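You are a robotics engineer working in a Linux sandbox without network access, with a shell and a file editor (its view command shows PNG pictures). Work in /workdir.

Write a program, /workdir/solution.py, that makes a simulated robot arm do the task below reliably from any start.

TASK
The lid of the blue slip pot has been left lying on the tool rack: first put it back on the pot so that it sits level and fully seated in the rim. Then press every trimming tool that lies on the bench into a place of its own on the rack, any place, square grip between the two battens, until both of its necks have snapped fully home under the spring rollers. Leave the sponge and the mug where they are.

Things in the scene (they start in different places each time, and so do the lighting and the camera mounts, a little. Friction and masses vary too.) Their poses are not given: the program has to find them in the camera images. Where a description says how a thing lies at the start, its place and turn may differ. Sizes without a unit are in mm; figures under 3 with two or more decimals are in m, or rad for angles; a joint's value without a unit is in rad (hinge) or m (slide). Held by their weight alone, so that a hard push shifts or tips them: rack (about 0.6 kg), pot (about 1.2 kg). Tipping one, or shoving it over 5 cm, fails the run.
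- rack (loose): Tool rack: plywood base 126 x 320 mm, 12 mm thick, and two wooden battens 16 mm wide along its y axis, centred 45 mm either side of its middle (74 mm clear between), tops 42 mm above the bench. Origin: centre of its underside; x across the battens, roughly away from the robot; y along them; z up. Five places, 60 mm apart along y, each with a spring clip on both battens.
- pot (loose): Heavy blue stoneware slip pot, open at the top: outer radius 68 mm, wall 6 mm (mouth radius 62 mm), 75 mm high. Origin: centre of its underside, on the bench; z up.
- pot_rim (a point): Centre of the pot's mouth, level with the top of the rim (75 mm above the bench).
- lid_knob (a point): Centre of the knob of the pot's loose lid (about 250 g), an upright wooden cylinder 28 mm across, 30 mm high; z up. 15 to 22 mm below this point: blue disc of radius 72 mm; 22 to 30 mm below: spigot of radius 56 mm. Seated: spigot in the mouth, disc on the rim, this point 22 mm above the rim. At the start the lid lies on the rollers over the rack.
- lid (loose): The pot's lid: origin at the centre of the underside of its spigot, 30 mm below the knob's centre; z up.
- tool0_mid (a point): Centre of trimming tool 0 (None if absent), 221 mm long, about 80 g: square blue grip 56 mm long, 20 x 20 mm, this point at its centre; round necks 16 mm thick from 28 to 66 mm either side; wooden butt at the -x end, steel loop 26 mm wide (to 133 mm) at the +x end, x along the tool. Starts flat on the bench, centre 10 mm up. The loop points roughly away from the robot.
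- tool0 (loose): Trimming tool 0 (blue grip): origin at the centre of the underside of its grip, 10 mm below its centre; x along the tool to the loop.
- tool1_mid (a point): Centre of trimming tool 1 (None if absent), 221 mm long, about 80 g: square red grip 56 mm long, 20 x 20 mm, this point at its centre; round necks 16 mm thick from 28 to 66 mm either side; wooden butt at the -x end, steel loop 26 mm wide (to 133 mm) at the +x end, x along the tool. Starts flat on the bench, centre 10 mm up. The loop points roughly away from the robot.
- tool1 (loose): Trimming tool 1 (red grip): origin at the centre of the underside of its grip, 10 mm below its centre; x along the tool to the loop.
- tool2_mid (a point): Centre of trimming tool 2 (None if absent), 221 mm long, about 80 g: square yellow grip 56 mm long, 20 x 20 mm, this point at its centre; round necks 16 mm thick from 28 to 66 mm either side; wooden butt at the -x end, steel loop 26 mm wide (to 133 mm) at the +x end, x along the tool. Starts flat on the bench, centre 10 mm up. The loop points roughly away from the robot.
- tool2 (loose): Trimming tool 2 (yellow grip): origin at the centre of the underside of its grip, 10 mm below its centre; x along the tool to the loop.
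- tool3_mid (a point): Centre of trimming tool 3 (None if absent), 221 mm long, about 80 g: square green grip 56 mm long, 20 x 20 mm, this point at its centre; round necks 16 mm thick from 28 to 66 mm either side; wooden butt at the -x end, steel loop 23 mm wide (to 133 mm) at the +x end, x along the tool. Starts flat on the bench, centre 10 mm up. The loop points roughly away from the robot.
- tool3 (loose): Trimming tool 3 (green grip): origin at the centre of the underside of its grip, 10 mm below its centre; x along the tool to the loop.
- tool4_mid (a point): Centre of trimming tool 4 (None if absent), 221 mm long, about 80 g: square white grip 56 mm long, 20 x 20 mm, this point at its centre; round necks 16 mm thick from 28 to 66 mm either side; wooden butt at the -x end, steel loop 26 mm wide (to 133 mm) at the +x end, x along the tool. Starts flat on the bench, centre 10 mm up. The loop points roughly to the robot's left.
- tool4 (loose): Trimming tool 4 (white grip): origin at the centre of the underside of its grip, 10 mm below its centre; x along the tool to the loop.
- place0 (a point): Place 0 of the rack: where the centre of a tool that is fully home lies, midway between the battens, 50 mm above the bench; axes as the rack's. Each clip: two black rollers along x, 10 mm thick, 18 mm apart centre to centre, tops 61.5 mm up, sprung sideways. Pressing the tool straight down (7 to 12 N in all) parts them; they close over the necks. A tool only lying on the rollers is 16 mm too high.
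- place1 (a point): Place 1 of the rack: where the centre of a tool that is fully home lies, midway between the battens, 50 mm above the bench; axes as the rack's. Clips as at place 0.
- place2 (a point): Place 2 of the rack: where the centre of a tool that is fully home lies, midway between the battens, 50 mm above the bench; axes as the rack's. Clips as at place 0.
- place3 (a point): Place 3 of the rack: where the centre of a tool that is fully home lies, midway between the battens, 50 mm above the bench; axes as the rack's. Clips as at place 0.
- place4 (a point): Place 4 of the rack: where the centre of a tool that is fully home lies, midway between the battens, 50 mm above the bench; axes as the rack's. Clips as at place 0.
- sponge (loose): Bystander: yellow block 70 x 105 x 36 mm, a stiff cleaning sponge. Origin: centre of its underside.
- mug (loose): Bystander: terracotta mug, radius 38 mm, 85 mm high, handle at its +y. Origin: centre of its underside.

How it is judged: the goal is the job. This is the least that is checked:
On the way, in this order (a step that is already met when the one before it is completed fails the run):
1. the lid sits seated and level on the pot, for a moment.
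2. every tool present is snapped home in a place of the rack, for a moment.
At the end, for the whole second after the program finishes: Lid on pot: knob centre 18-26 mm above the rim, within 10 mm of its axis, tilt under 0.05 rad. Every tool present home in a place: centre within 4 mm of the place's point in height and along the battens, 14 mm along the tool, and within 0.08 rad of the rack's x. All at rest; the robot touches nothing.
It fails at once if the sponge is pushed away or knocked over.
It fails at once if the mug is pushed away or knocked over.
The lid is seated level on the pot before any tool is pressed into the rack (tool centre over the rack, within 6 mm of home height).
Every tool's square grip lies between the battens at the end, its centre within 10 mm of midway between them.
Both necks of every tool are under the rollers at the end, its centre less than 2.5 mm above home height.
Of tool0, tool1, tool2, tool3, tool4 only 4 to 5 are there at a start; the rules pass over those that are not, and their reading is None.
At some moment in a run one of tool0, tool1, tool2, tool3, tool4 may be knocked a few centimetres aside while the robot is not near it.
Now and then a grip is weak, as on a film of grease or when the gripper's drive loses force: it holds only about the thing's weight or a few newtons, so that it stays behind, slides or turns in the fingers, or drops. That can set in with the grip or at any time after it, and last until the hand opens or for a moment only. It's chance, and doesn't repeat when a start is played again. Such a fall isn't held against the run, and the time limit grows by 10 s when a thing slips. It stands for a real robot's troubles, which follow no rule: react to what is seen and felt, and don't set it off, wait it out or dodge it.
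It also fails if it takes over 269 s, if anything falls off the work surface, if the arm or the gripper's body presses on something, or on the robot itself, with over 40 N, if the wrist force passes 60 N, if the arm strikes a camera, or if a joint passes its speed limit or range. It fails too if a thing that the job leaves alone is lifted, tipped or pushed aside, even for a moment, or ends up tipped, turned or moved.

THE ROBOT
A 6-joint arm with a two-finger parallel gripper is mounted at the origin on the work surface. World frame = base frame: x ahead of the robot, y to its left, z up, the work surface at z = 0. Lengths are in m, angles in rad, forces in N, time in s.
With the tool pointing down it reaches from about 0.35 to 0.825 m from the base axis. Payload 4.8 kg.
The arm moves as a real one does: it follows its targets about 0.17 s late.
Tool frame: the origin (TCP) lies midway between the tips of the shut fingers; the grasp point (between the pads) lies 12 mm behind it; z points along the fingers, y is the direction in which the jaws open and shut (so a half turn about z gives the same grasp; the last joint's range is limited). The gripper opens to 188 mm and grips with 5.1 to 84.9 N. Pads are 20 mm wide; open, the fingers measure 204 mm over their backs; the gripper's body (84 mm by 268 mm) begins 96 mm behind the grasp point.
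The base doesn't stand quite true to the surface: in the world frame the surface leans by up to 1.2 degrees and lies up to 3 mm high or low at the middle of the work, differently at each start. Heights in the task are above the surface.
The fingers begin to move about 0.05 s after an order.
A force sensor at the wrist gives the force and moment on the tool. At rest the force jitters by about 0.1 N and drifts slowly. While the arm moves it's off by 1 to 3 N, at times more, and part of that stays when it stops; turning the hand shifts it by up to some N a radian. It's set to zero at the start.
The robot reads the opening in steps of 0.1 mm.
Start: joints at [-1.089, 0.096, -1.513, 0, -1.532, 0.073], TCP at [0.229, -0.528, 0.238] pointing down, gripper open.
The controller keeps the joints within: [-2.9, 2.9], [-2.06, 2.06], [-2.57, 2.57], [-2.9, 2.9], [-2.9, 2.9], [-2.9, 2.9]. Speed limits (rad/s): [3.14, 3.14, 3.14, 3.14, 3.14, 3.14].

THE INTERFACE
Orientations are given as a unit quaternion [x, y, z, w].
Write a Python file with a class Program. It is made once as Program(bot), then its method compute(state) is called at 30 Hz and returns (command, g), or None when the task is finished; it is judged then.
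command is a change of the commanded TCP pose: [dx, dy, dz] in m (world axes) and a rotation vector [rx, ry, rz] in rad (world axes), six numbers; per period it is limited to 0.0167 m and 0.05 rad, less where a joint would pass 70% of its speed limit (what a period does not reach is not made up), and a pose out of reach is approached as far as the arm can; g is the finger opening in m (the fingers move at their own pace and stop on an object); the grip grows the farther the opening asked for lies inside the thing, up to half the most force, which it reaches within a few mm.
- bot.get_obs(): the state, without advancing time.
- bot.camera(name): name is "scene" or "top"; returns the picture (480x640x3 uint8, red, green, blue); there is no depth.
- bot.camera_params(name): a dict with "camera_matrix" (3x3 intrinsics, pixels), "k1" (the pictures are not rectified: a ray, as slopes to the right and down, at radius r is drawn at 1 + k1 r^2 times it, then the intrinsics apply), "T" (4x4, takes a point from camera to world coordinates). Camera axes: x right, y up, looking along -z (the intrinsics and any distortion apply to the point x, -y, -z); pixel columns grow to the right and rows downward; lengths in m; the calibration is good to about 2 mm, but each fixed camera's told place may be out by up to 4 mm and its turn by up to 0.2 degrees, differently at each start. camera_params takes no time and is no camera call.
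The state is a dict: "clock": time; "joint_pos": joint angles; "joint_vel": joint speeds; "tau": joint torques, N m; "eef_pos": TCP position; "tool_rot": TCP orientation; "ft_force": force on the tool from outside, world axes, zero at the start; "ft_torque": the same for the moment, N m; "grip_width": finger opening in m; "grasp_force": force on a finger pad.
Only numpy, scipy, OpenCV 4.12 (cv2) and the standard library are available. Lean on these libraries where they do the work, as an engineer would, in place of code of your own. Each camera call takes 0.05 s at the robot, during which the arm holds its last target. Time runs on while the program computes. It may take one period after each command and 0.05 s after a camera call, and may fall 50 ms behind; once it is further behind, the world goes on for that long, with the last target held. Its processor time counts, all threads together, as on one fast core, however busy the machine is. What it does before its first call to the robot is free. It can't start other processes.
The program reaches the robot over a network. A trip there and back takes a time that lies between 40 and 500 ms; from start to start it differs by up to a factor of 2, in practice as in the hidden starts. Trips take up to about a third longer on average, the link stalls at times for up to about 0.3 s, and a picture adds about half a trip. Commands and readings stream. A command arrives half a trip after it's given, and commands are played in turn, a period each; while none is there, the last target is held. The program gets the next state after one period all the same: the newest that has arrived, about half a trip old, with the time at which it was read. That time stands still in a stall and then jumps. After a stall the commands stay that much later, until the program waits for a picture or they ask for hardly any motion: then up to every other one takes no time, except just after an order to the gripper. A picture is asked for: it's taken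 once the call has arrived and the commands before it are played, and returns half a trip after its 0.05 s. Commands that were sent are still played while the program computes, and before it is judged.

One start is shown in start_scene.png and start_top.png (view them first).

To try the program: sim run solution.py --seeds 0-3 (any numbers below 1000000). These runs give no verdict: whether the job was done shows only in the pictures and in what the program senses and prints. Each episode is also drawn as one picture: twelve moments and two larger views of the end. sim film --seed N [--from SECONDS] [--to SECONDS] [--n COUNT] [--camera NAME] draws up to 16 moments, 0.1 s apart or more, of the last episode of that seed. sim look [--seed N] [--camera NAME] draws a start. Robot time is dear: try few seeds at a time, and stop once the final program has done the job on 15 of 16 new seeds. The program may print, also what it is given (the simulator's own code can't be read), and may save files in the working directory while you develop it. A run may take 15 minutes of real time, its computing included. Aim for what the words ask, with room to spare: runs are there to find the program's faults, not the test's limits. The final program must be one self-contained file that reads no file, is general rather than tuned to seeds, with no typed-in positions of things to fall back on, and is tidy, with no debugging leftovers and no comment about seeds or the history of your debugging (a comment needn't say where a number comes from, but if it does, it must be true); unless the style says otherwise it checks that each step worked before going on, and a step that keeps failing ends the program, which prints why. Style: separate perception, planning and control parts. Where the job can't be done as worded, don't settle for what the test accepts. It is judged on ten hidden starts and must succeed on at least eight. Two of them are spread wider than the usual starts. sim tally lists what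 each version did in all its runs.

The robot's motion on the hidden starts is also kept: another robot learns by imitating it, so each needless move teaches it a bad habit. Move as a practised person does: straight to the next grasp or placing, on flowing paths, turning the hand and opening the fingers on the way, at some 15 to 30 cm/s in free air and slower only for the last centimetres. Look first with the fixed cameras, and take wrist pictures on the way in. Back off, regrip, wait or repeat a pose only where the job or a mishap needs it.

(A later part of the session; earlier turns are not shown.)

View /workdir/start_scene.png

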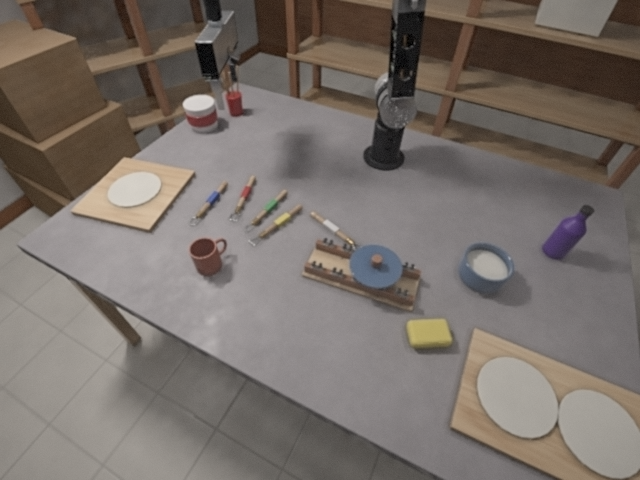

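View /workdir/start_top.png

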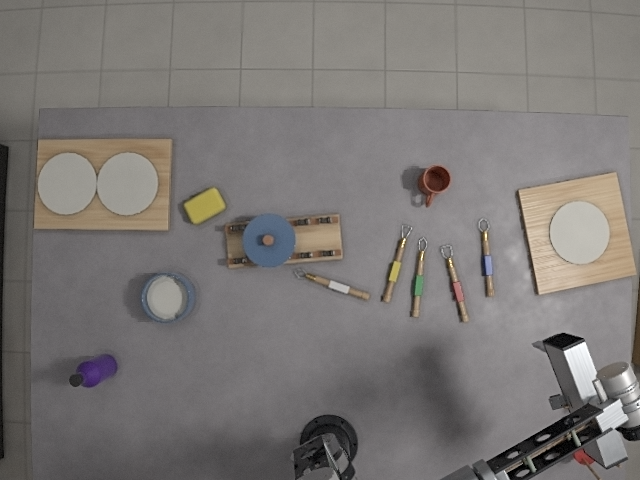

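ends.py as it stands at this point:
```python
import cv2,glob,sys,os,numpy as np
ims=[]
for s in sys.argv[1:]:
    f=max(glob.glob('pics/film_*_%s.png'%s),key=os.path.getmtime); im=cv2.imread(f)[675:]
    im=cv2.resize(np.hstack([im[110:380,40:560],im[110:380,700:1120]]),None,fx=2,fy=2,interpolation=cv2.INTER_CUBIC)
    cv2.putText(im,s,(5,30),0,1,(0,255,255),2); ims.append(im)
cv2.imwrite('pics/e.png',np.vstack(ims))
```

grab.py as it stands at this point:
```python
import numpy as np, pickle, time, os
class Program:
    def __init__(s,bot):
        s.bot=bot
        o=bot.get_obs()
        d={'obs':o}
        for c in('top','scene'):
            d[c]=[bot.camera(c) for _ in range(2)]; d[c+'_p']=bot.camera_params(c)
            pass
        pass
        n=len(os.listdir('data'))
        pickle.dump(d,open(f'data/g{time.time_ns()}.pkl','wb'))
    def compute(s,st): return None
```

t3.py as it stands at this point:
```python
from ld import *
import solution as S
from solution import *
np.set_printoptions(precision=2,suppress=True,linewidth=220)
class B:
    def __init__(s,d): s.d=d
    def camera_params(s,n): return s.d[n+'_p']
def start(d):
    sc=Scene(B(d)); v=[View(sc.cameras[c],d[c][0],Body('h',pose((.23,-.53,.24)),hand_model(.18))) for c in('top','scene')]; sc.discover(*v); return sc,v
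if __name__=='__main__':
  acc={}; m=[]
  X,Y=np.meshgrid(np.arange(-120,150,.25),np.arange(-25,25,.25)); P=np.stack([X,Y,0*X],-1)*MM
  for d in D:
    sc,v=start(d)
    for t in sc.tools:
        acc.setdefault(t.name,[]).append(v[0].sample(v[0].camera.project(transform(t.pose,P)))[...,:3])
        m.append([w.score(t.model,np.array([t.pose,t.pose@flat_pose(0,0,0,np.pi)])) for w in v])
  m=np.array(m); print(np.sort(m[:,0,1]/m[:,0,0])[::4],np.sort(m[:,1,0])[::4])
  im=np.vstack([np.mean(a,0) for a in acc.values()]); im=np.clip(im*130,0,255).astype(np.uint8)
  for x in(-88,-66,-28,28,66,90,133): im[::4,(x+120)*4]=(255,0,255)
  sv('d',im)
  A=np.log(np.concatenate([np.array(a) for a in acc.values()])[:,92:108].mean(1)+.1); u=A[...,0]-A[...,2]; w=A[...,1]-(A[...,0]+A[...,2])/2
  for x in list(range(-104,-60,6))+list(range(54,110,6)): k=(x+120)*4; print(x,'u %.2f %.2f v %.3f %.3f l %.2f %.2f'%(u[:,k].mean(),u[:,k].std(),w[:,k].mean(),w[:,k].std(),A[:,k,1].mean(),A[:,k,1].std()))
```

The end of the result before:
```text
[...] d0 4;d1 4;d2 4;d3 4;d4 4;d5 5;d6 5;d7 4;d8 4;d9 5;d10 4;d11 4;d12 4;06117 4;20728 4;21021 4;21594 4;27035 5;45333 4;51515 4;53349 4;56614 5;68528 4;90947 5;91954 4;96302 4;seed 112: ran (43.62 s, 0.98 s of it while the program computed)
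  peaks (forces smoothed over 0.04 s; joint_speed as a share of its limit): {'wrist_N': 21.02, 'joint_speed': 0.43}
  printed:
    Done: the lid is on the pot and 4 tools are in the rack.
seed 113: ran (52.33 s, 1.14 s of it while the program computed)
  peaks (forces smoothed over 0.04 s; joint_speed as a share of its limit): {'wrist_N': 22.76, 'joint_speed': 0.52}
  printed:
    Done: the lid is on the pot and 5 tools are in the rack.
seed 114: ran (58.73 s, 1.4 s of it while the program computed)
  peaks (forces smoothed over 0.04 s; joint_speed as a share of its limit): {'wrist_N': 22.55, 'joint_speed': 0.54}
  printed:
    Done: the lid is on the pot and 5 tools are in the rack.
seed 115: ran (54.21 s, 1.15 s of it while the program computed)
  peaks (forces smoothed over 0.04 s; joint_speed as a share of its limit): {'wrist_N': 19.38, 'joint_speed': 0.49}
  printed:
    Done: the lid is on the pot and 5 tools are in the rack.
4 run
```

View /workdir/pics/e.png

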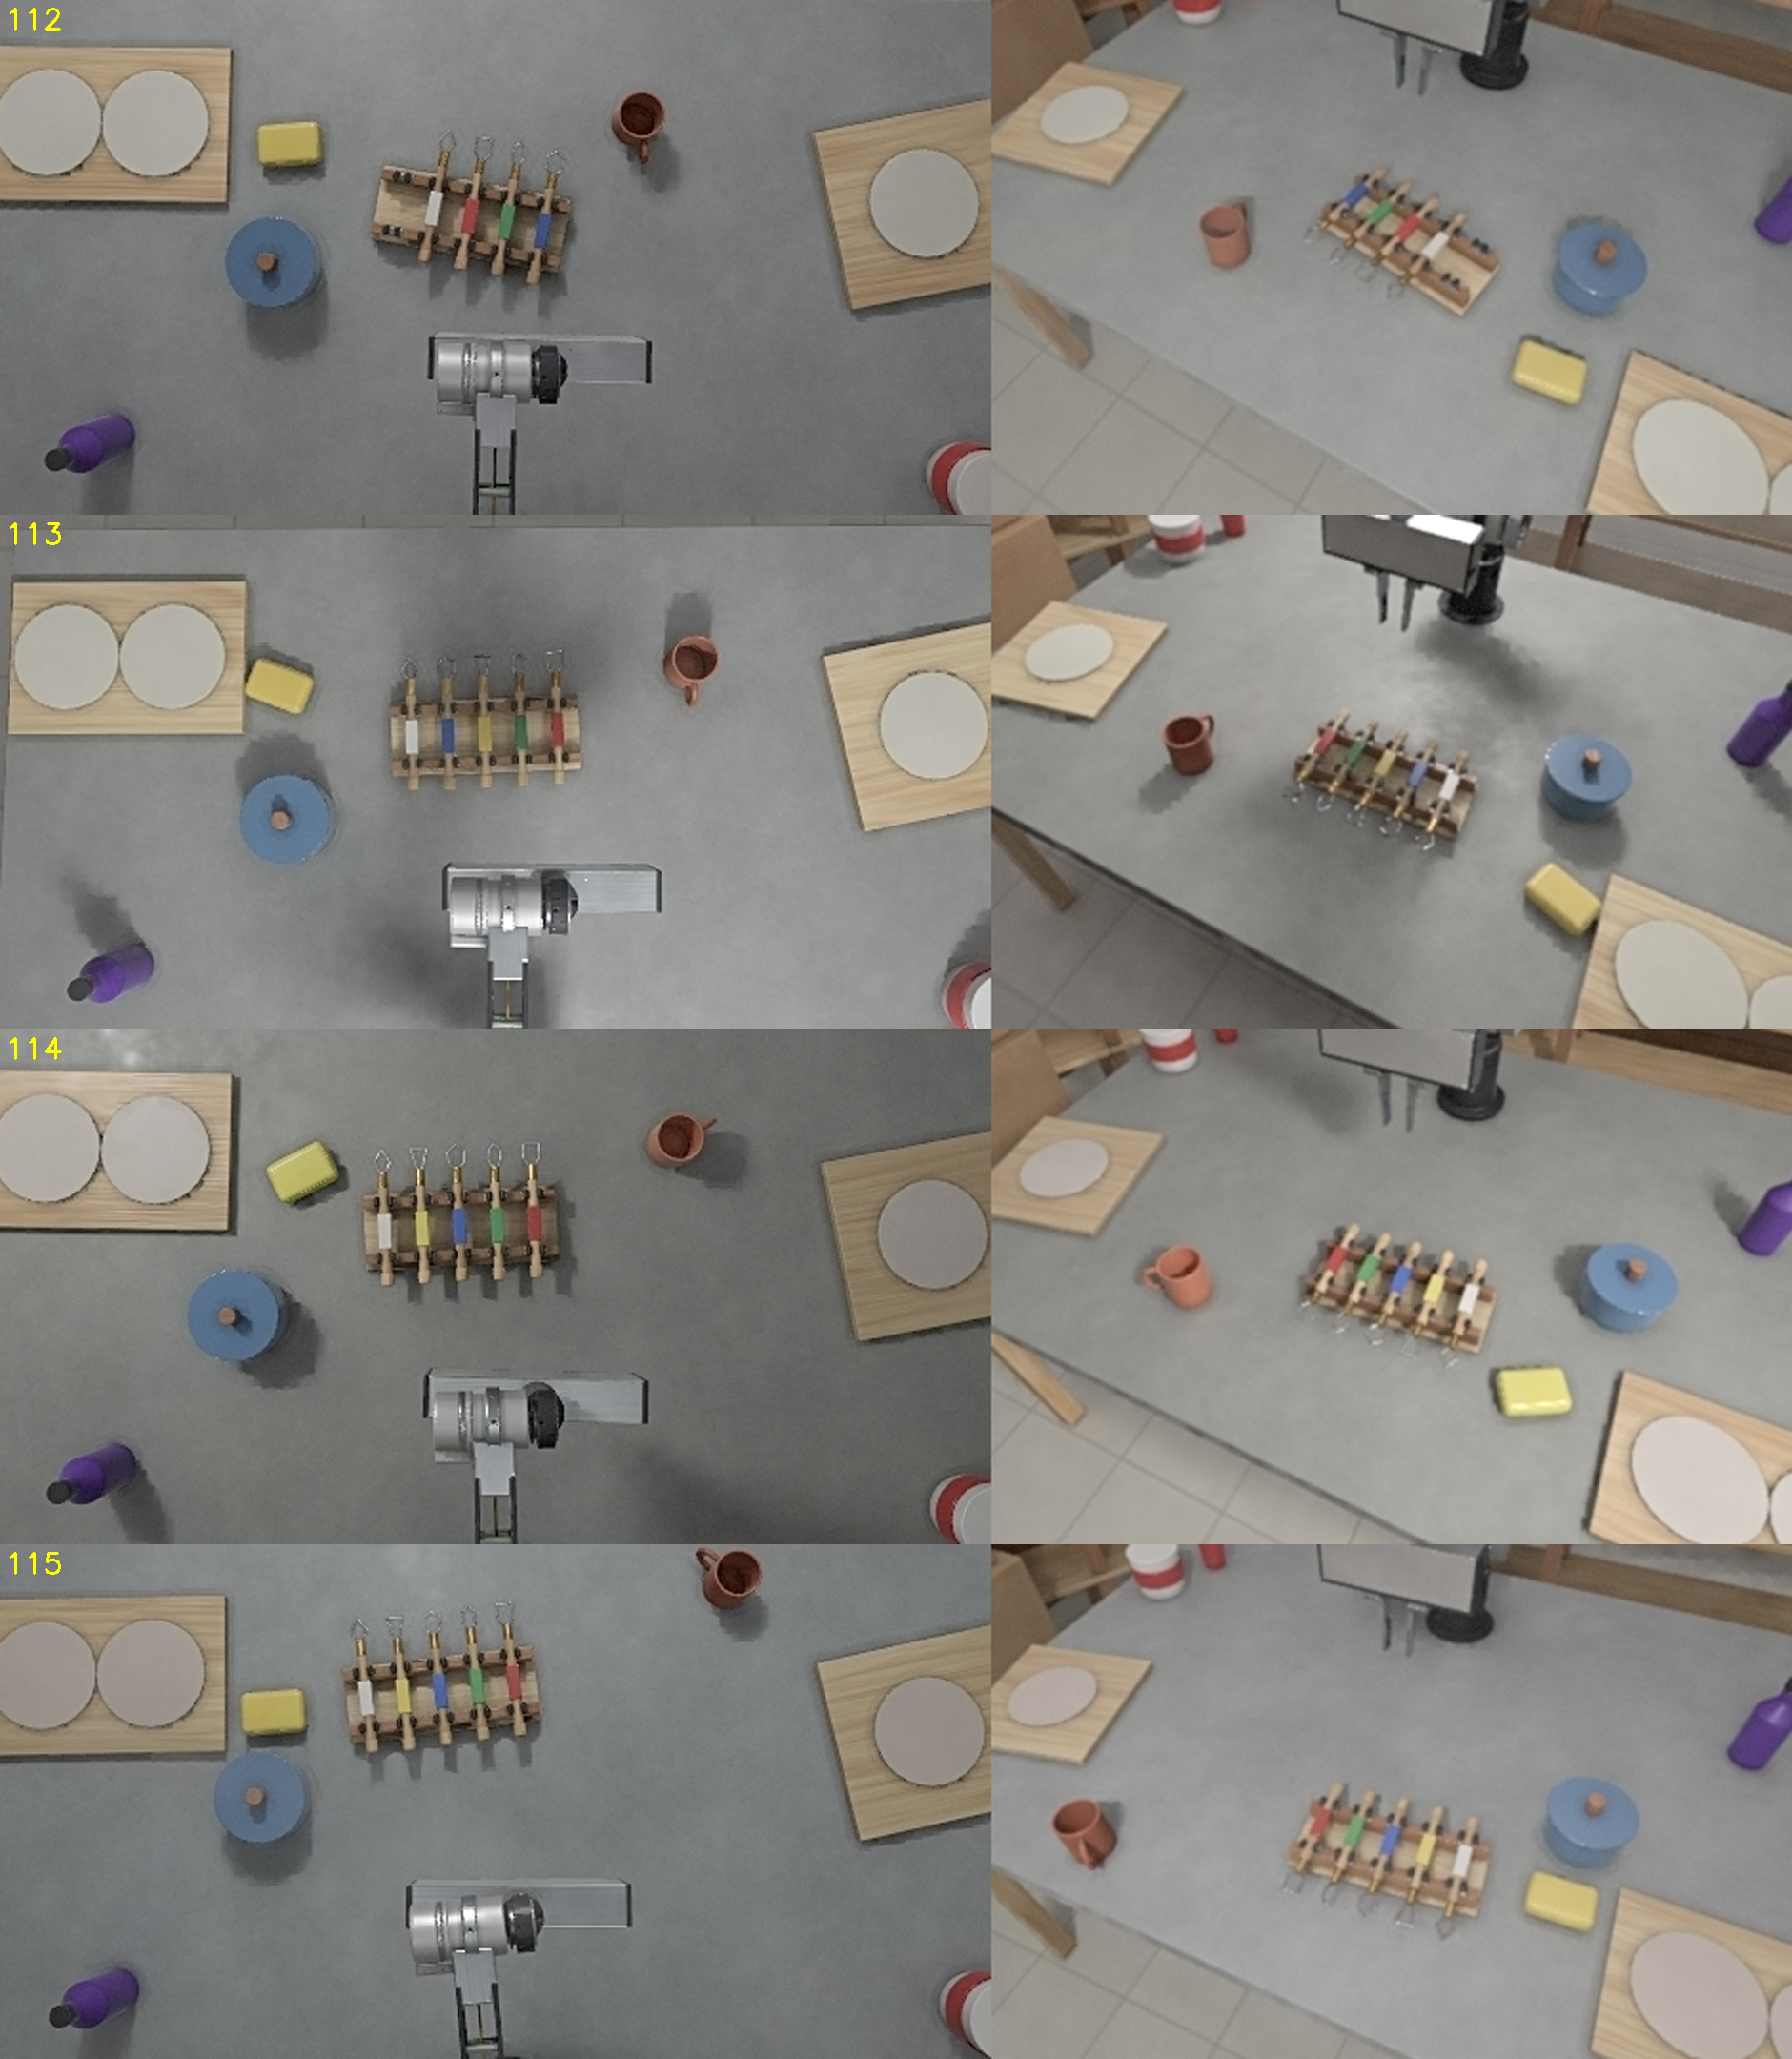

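```bash
cd /workdir && sim run solution.py --seeds 116-119 | grep -v drawn; python3 ends.py 116 117 118 119
```

View /workdir/pics/e.png

```text
seed 116: ran (51.43 s, 1.56 s of it while the program computed)
  peaks (forces smoothed over 0.04 s; joint_speed as a share of its limit): {'wrist_N': 22.54, 'joint_speed': 0.52}
  printed:
    Done: the lid is on the pot and 5 tools are in the rack.
seed 117: ran (53.71 s, 1.32 s of it while the program computed)
  peaks (forces smoothed over 0.04 s; joint_speed as a share of its limit): {'wrist_N': 24.73, 'joint_speed': 0.47}
  printed:
    Done: the lid is on the pot and 5 tools are in the rack.
seed 118: ran (74.88 s, 2.33 s of it while the program computed)
  peaks (forces smoothed over 0.04 s; joint_speed as a share of its limit): {'wrist_N': 23.03, 'joint_speed': 0.48}
  printed:
    31.1 s, red tool: it slipped out of the fingers
    Done: the lid is on the pot and 5 tools are in the rack.
seed 119: ran (52.97 s, 1.43 s of it while the program computed)
  peaks (forces smoothed over 0.04 s; joint_speed as a share of its limit): {'wrist_N': 22.32, 'joint_speed': 0.54}
  printed:
    Done: the lid is on the pot and 5 tools are in the rack.
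4 run
```

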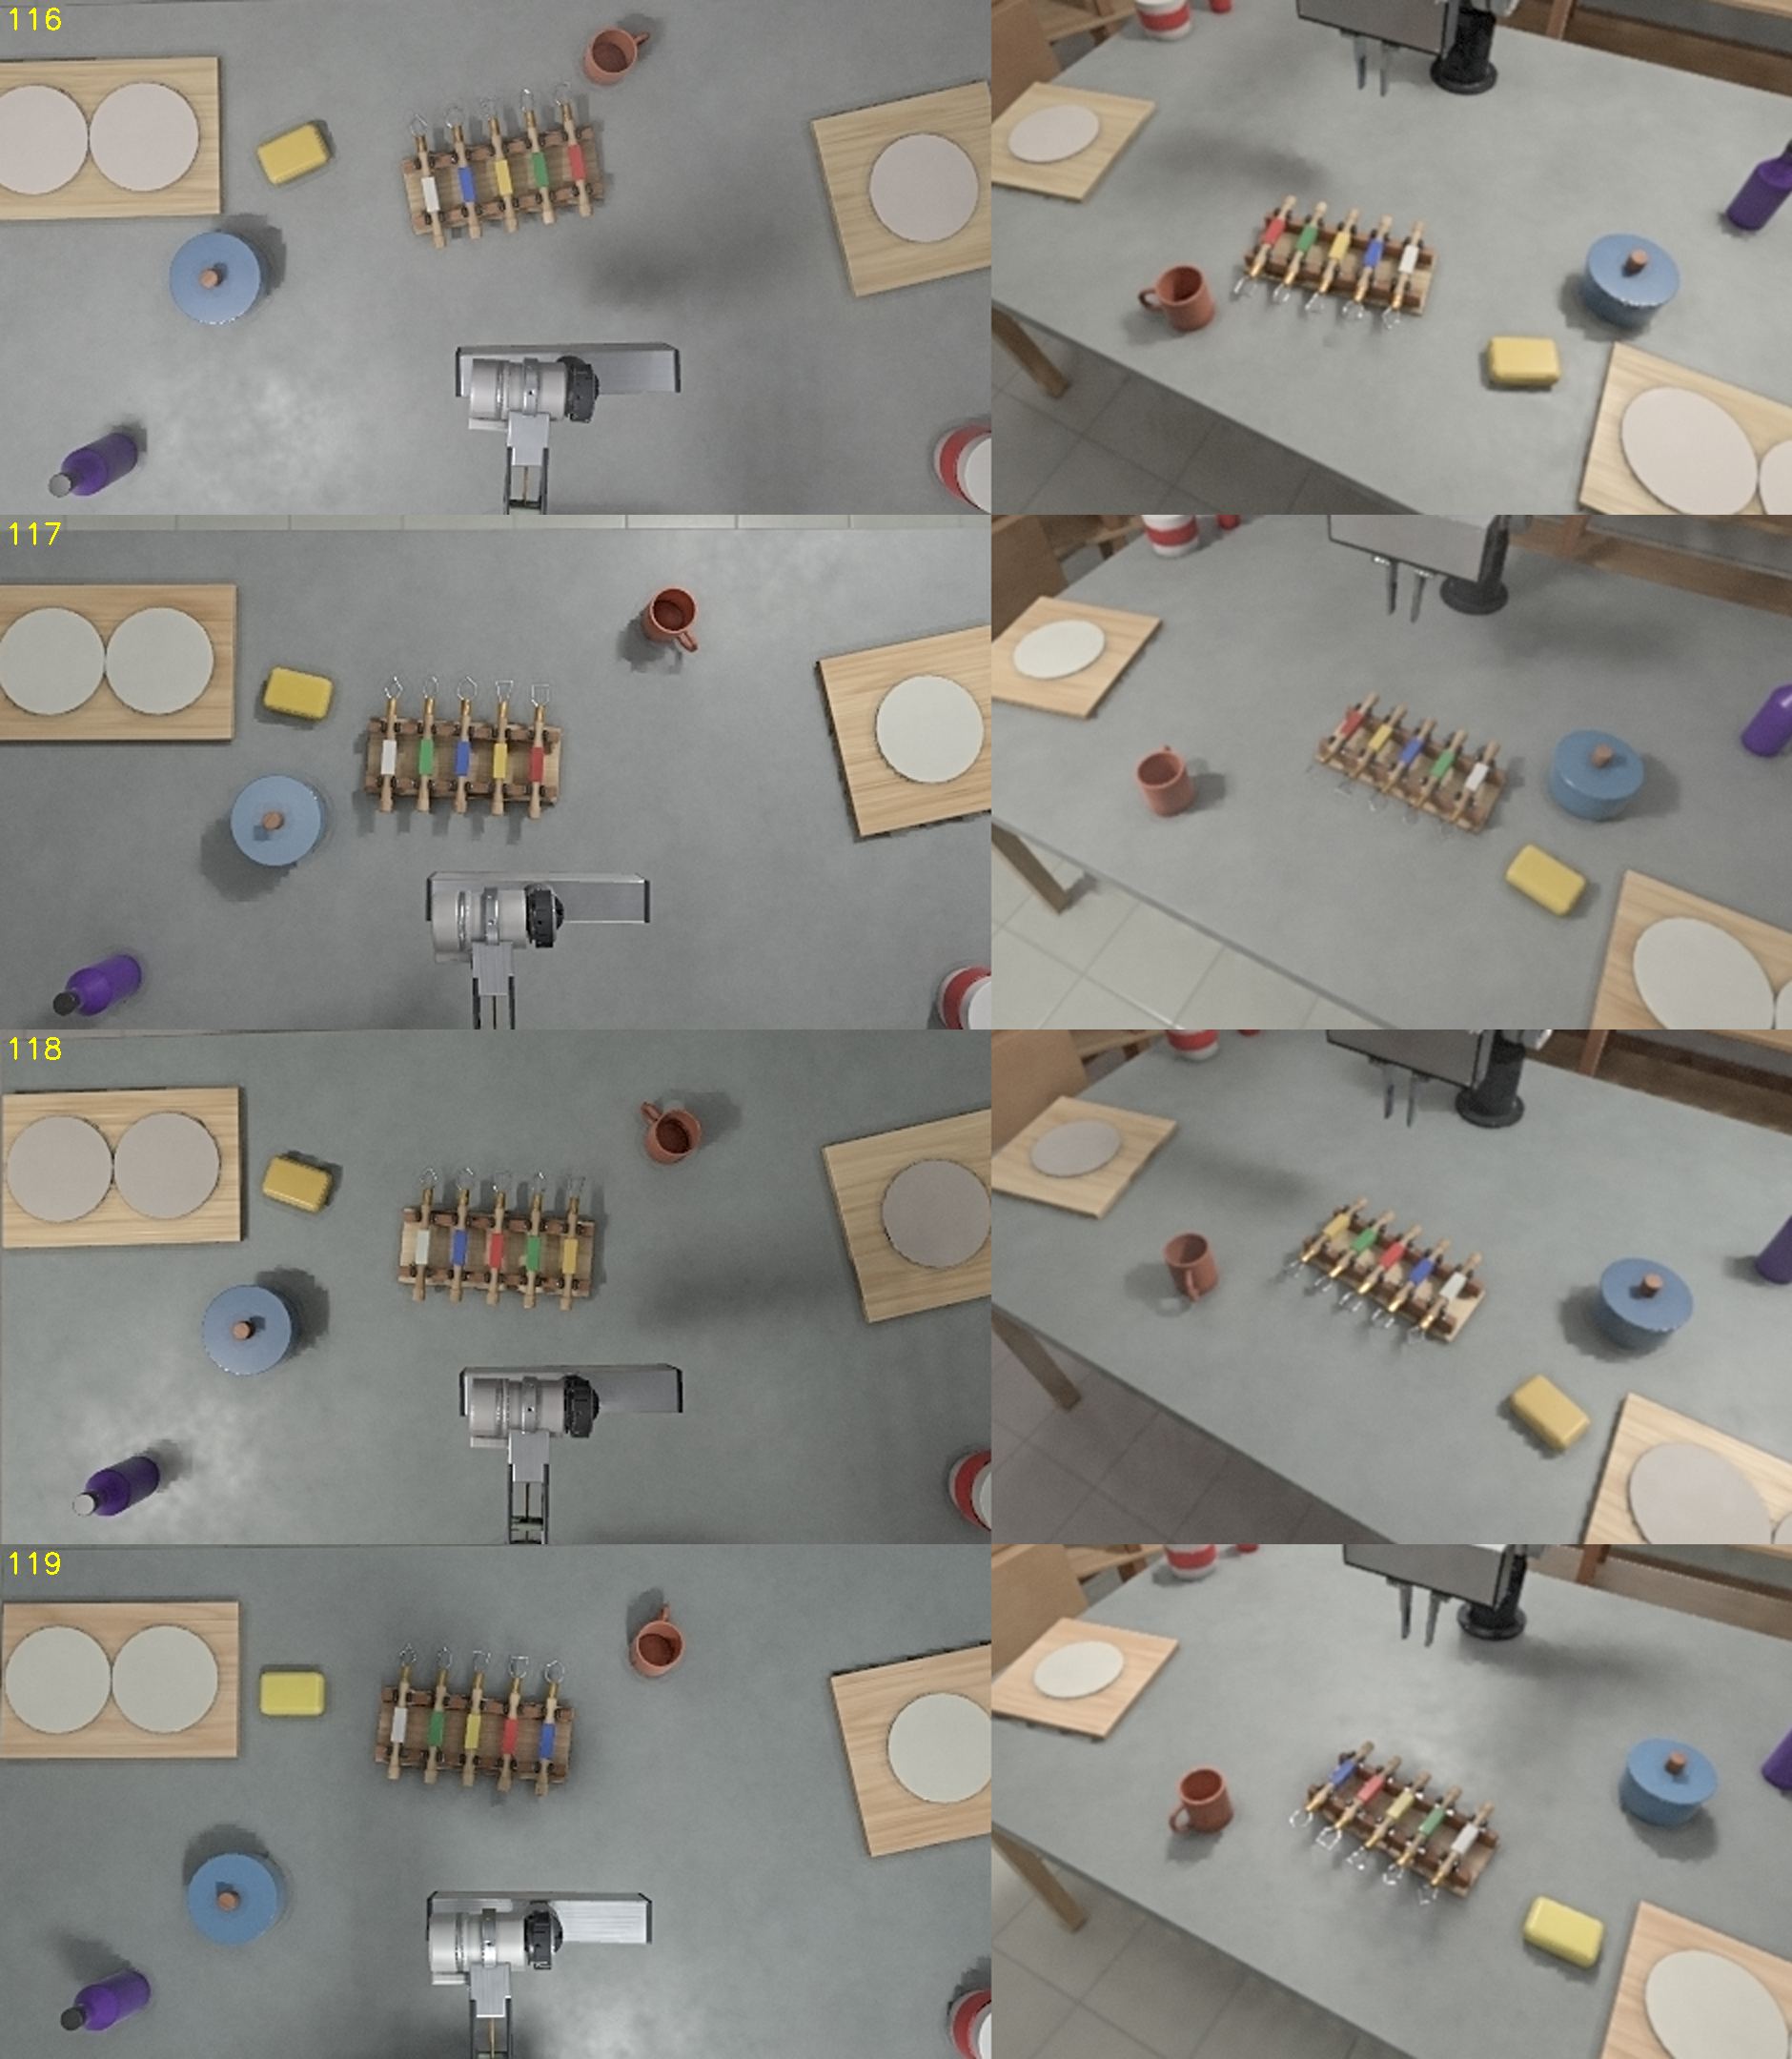

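```bash
cd /workdir && sim film --seed 118 --from 29 --to 59 --n 16 --camera scene; cp $(ls -t pics/part_*_118.png | head -1) pics/f.png; sim run solution.py --seeds 120-123 | grep -v drawn; python3 ends.py 120 121 122 123
```

View /workdir/pics/f.png

View /workdir/pics/e.png

```text
picture: /workdir/pics/part_2_118.png
seed 120: ran (47.42 s, 2.67 s of it while the program computed)
  peaks (forces smoothed over 0.04 s; joint_speed as a share of its limit): {'wrist_N': 20.9, 'joint_speed': 0.48}
  printed:
    Done: the lid is on the pot and 4 tools are in the rack.
seed 121: ran (45.12 s, 2.05 s of it while the program computed)
  peaks (forces smoothed over 0.04 s; joint_speed as a share of its limit): {'wrist_N': 21.83, 'joint_speed': 0.37}
  printed:
    Done: the lid is on the pot and 4 tools are in the rack.
seed 122: ran (45.32 s, 1.4 s of it while the program computed)
  peaks (forces smoothed over 0.04 s; joint_speed as a share of its limit): {'wrist_N': 21.0, 'joint_speed': 0.47}
  printed:
    Done: the lid is on the pot and 4 tools are in the rack.
seed 123: ran (66.08 s, 3.23 s of it while the program computed)
  peaks (forces smoothed over 0.04 s; joint_speed as a share of its limit): {'wrist_N': 20.95, 'joint_speed': 0.46}
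  printed:
    6.3 s, lid: it slipped out of the fingers
    Done: the lid is on the pot and 5 tools are in the rack.
4 run
```

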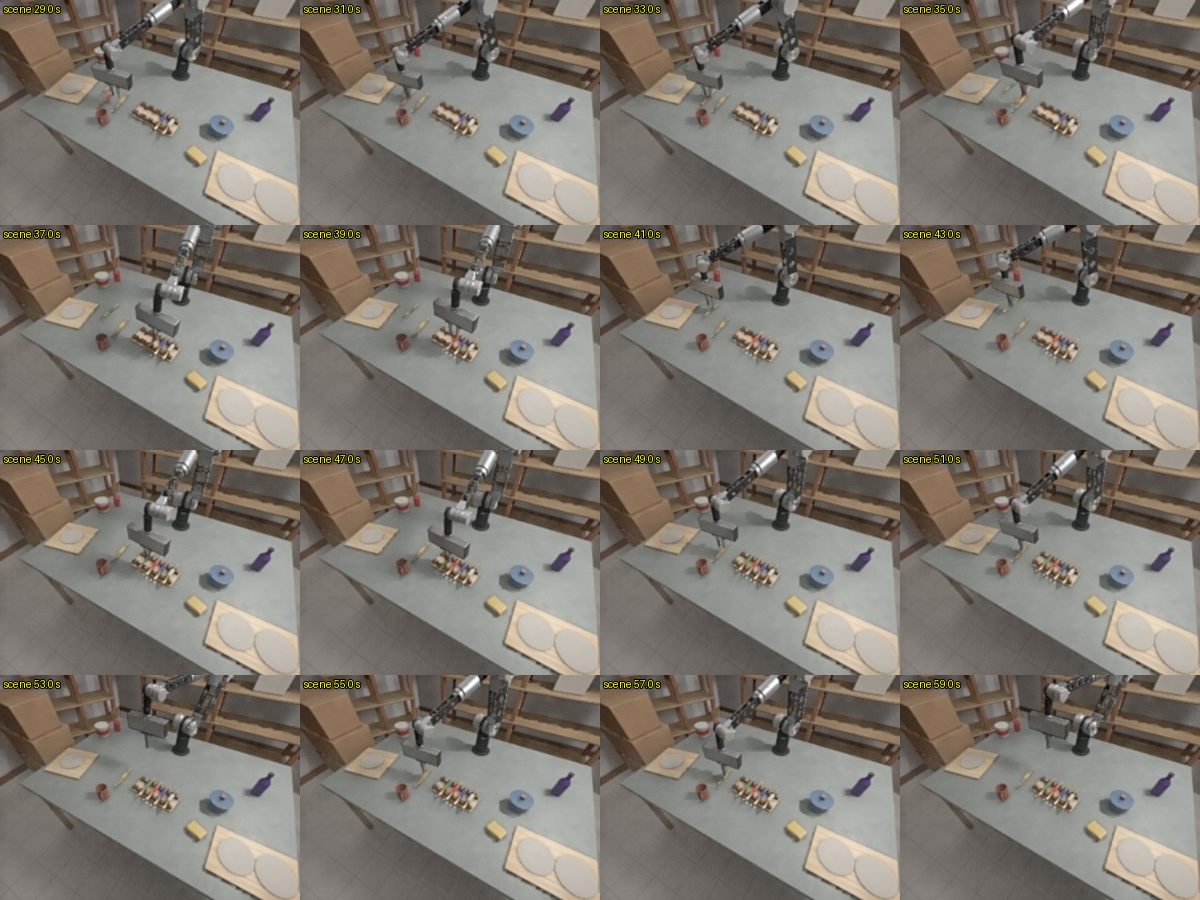

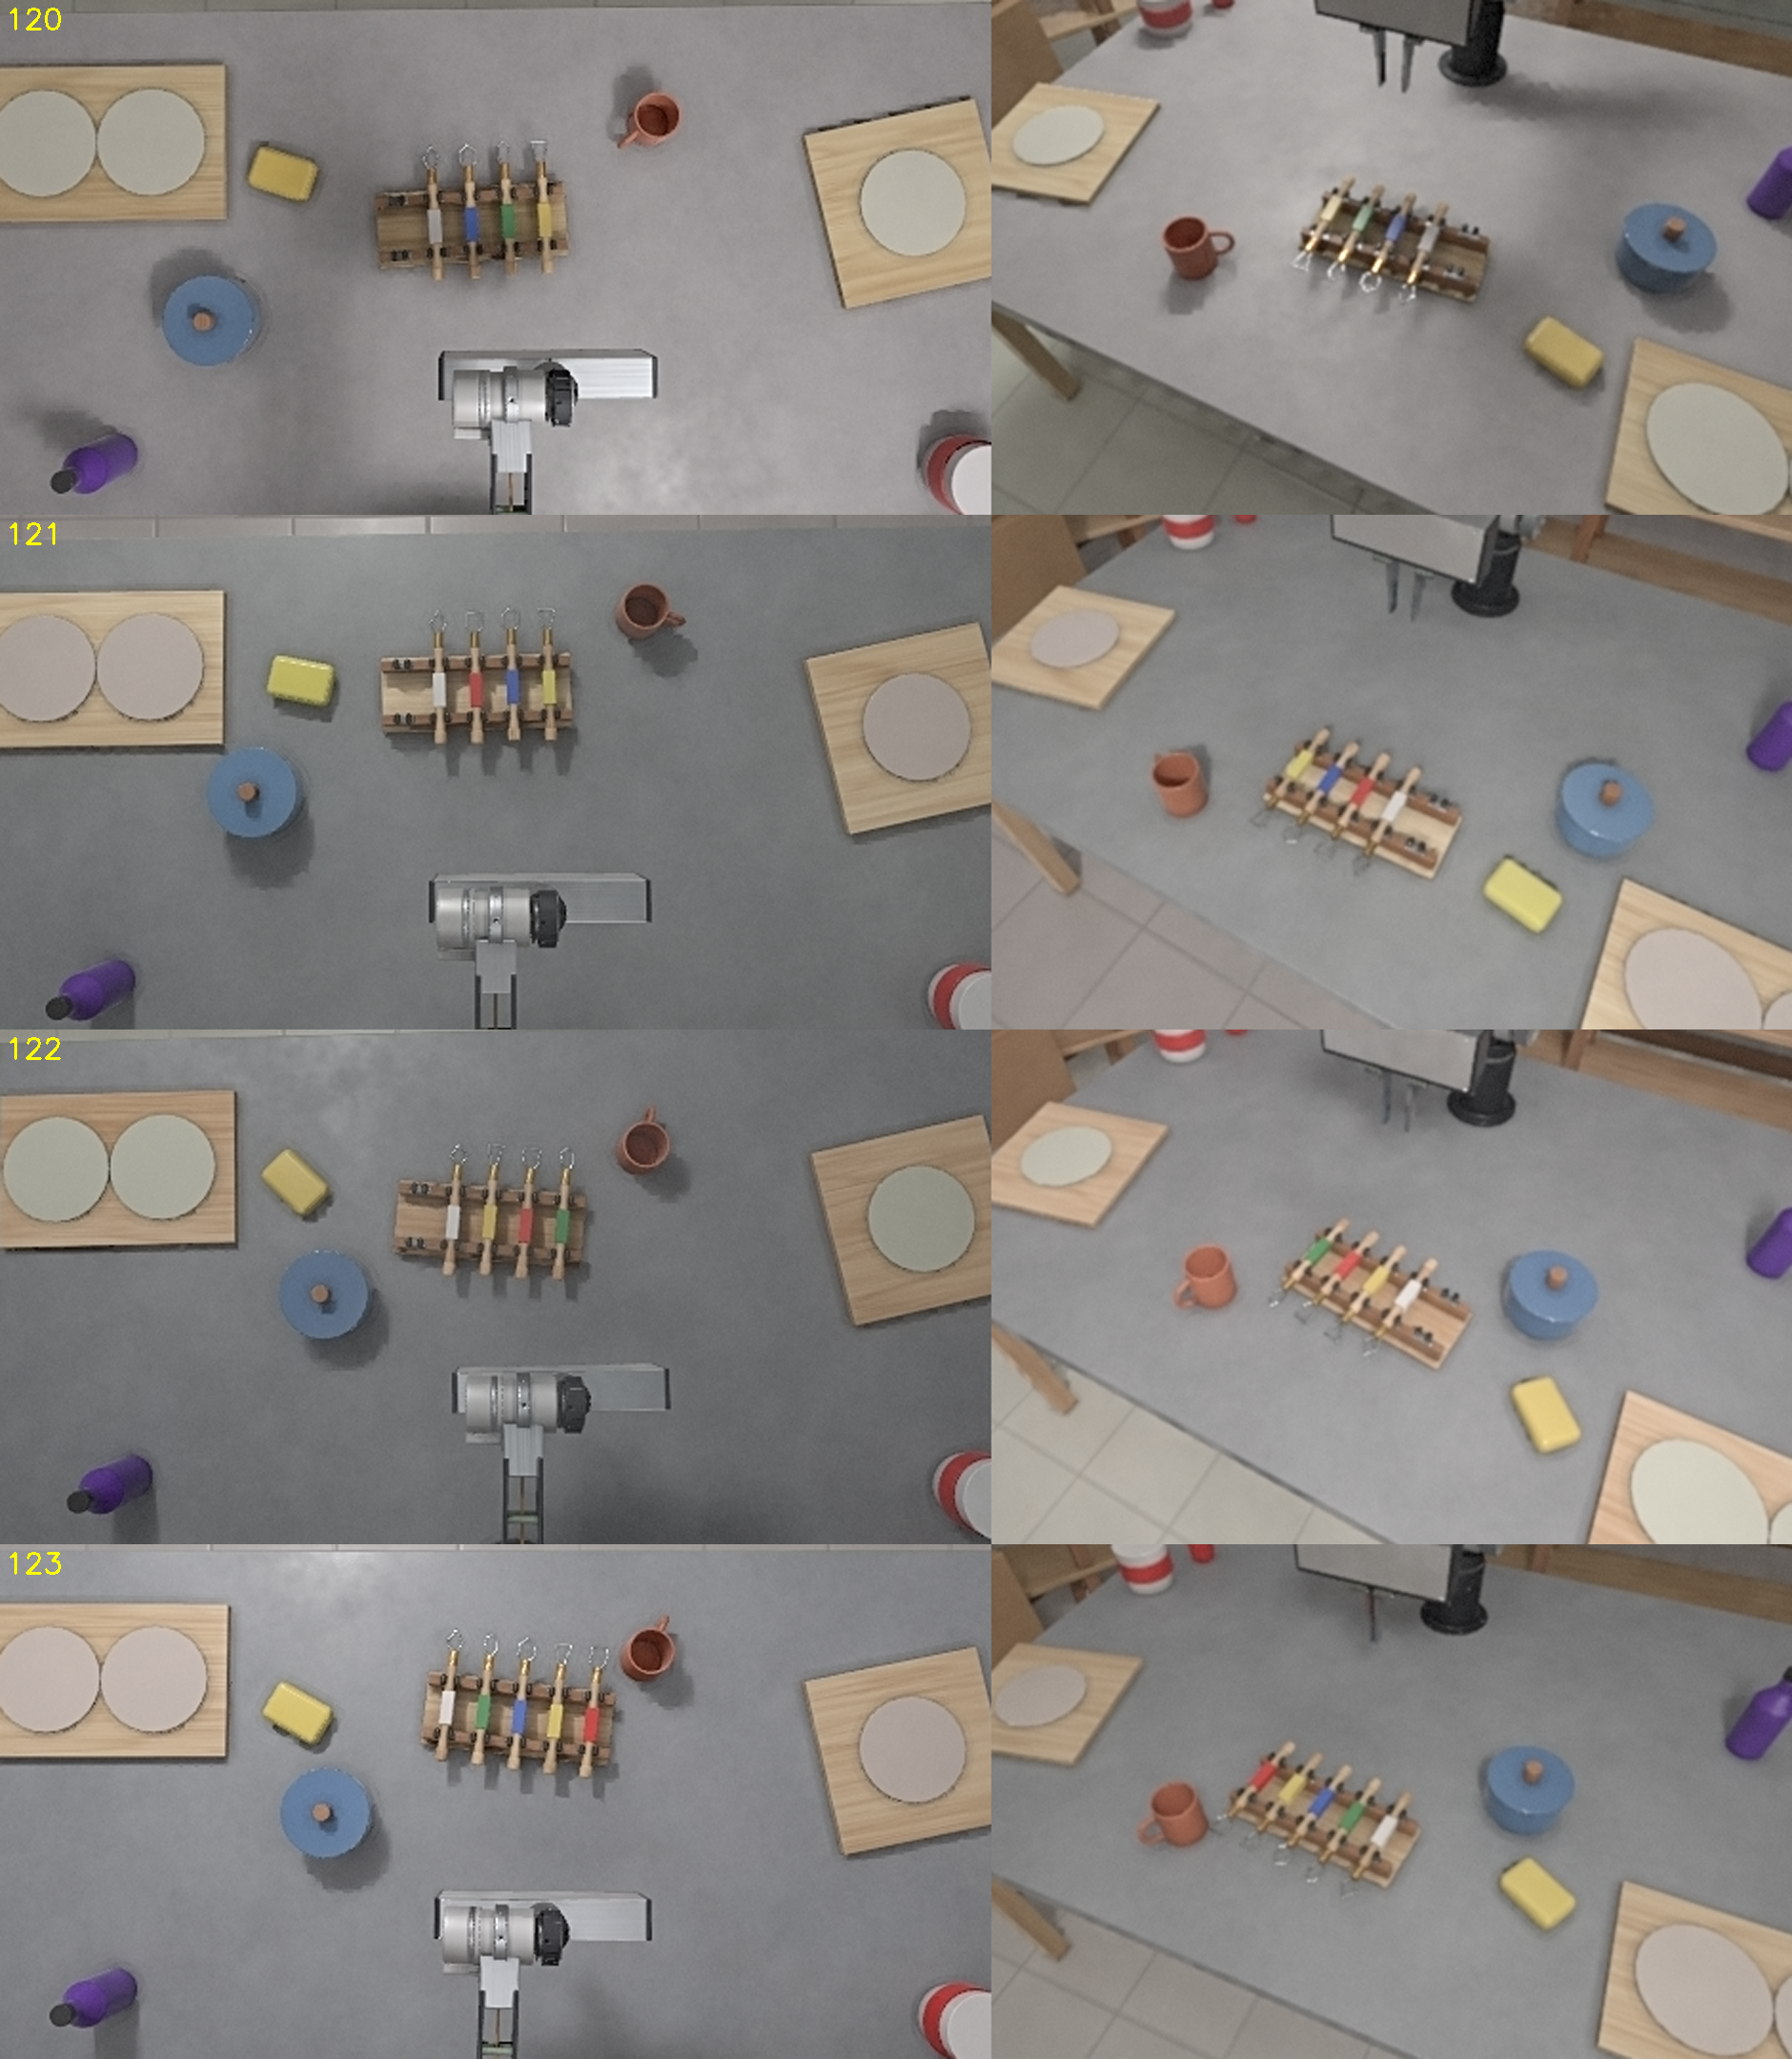

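```bash
cd /workdir && sim run grab.py --seeds 118 | head -1; cat > t17.py <<'EOF'
from t3 import *
d=D[-1]; sc,v=start(d); im=d['top'][0].copy(); P=Planner(sc); im=cv2.resize(im,None,fx=2,fy=2)
for u in v[0].camera.project(P.obstacles()): cv2.circle(im,tuple(np.rint(2*u).astype(int)),0,(0,255,0),-1)
print([(t.name,t.pose[:2,3]) for t in sc.things],[round(P.grasp(t).margin*1e3,1) for t in sc.tools],sc.scan(SPONGE,v[0],0)[1]); sv('d',im)
EOF
python3 t17.py; sim film --seed 123 --from 50 --to 65 --n 16 --camera scene; cp $(ls -t pics/part_*_123.png | head -1) pics/f.png
```

View /workdir/pics/d.png

View /workdir/pics/f.png

```text
seed 118: ran (1.92 s)
[('lid', array([0.56, 0.07])), ('pot', array([0.44, 0.43])), ('rack', array([0.55, 0.03])), ('mug', array([ 0.74, -0.27])), ('sponge', array([0.68, 0.36])), ('blue tool', array([ 0.5 , -0.19])), ('red tool', array([ 0.55, -0.33])), ('yellow tool', array([ 0.52, -0.27])), ('green tool', array([ 0.42, -0.45])), ('white tool', array([ 0.43, -0.02])), ('board', array([0.68, 0.36])), ('board', array([0.71, 0.52])), ('board', array([ 0.51, -0.27])), ('board', array([ 0.58, -0.61]))] [np.float64(12.0), np.float64(12.0), np.float64(0.0), np.float64(12.0), np.float64(12.0)] 0.92946595
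picture: /workdir/pics/part_3_123.png
```

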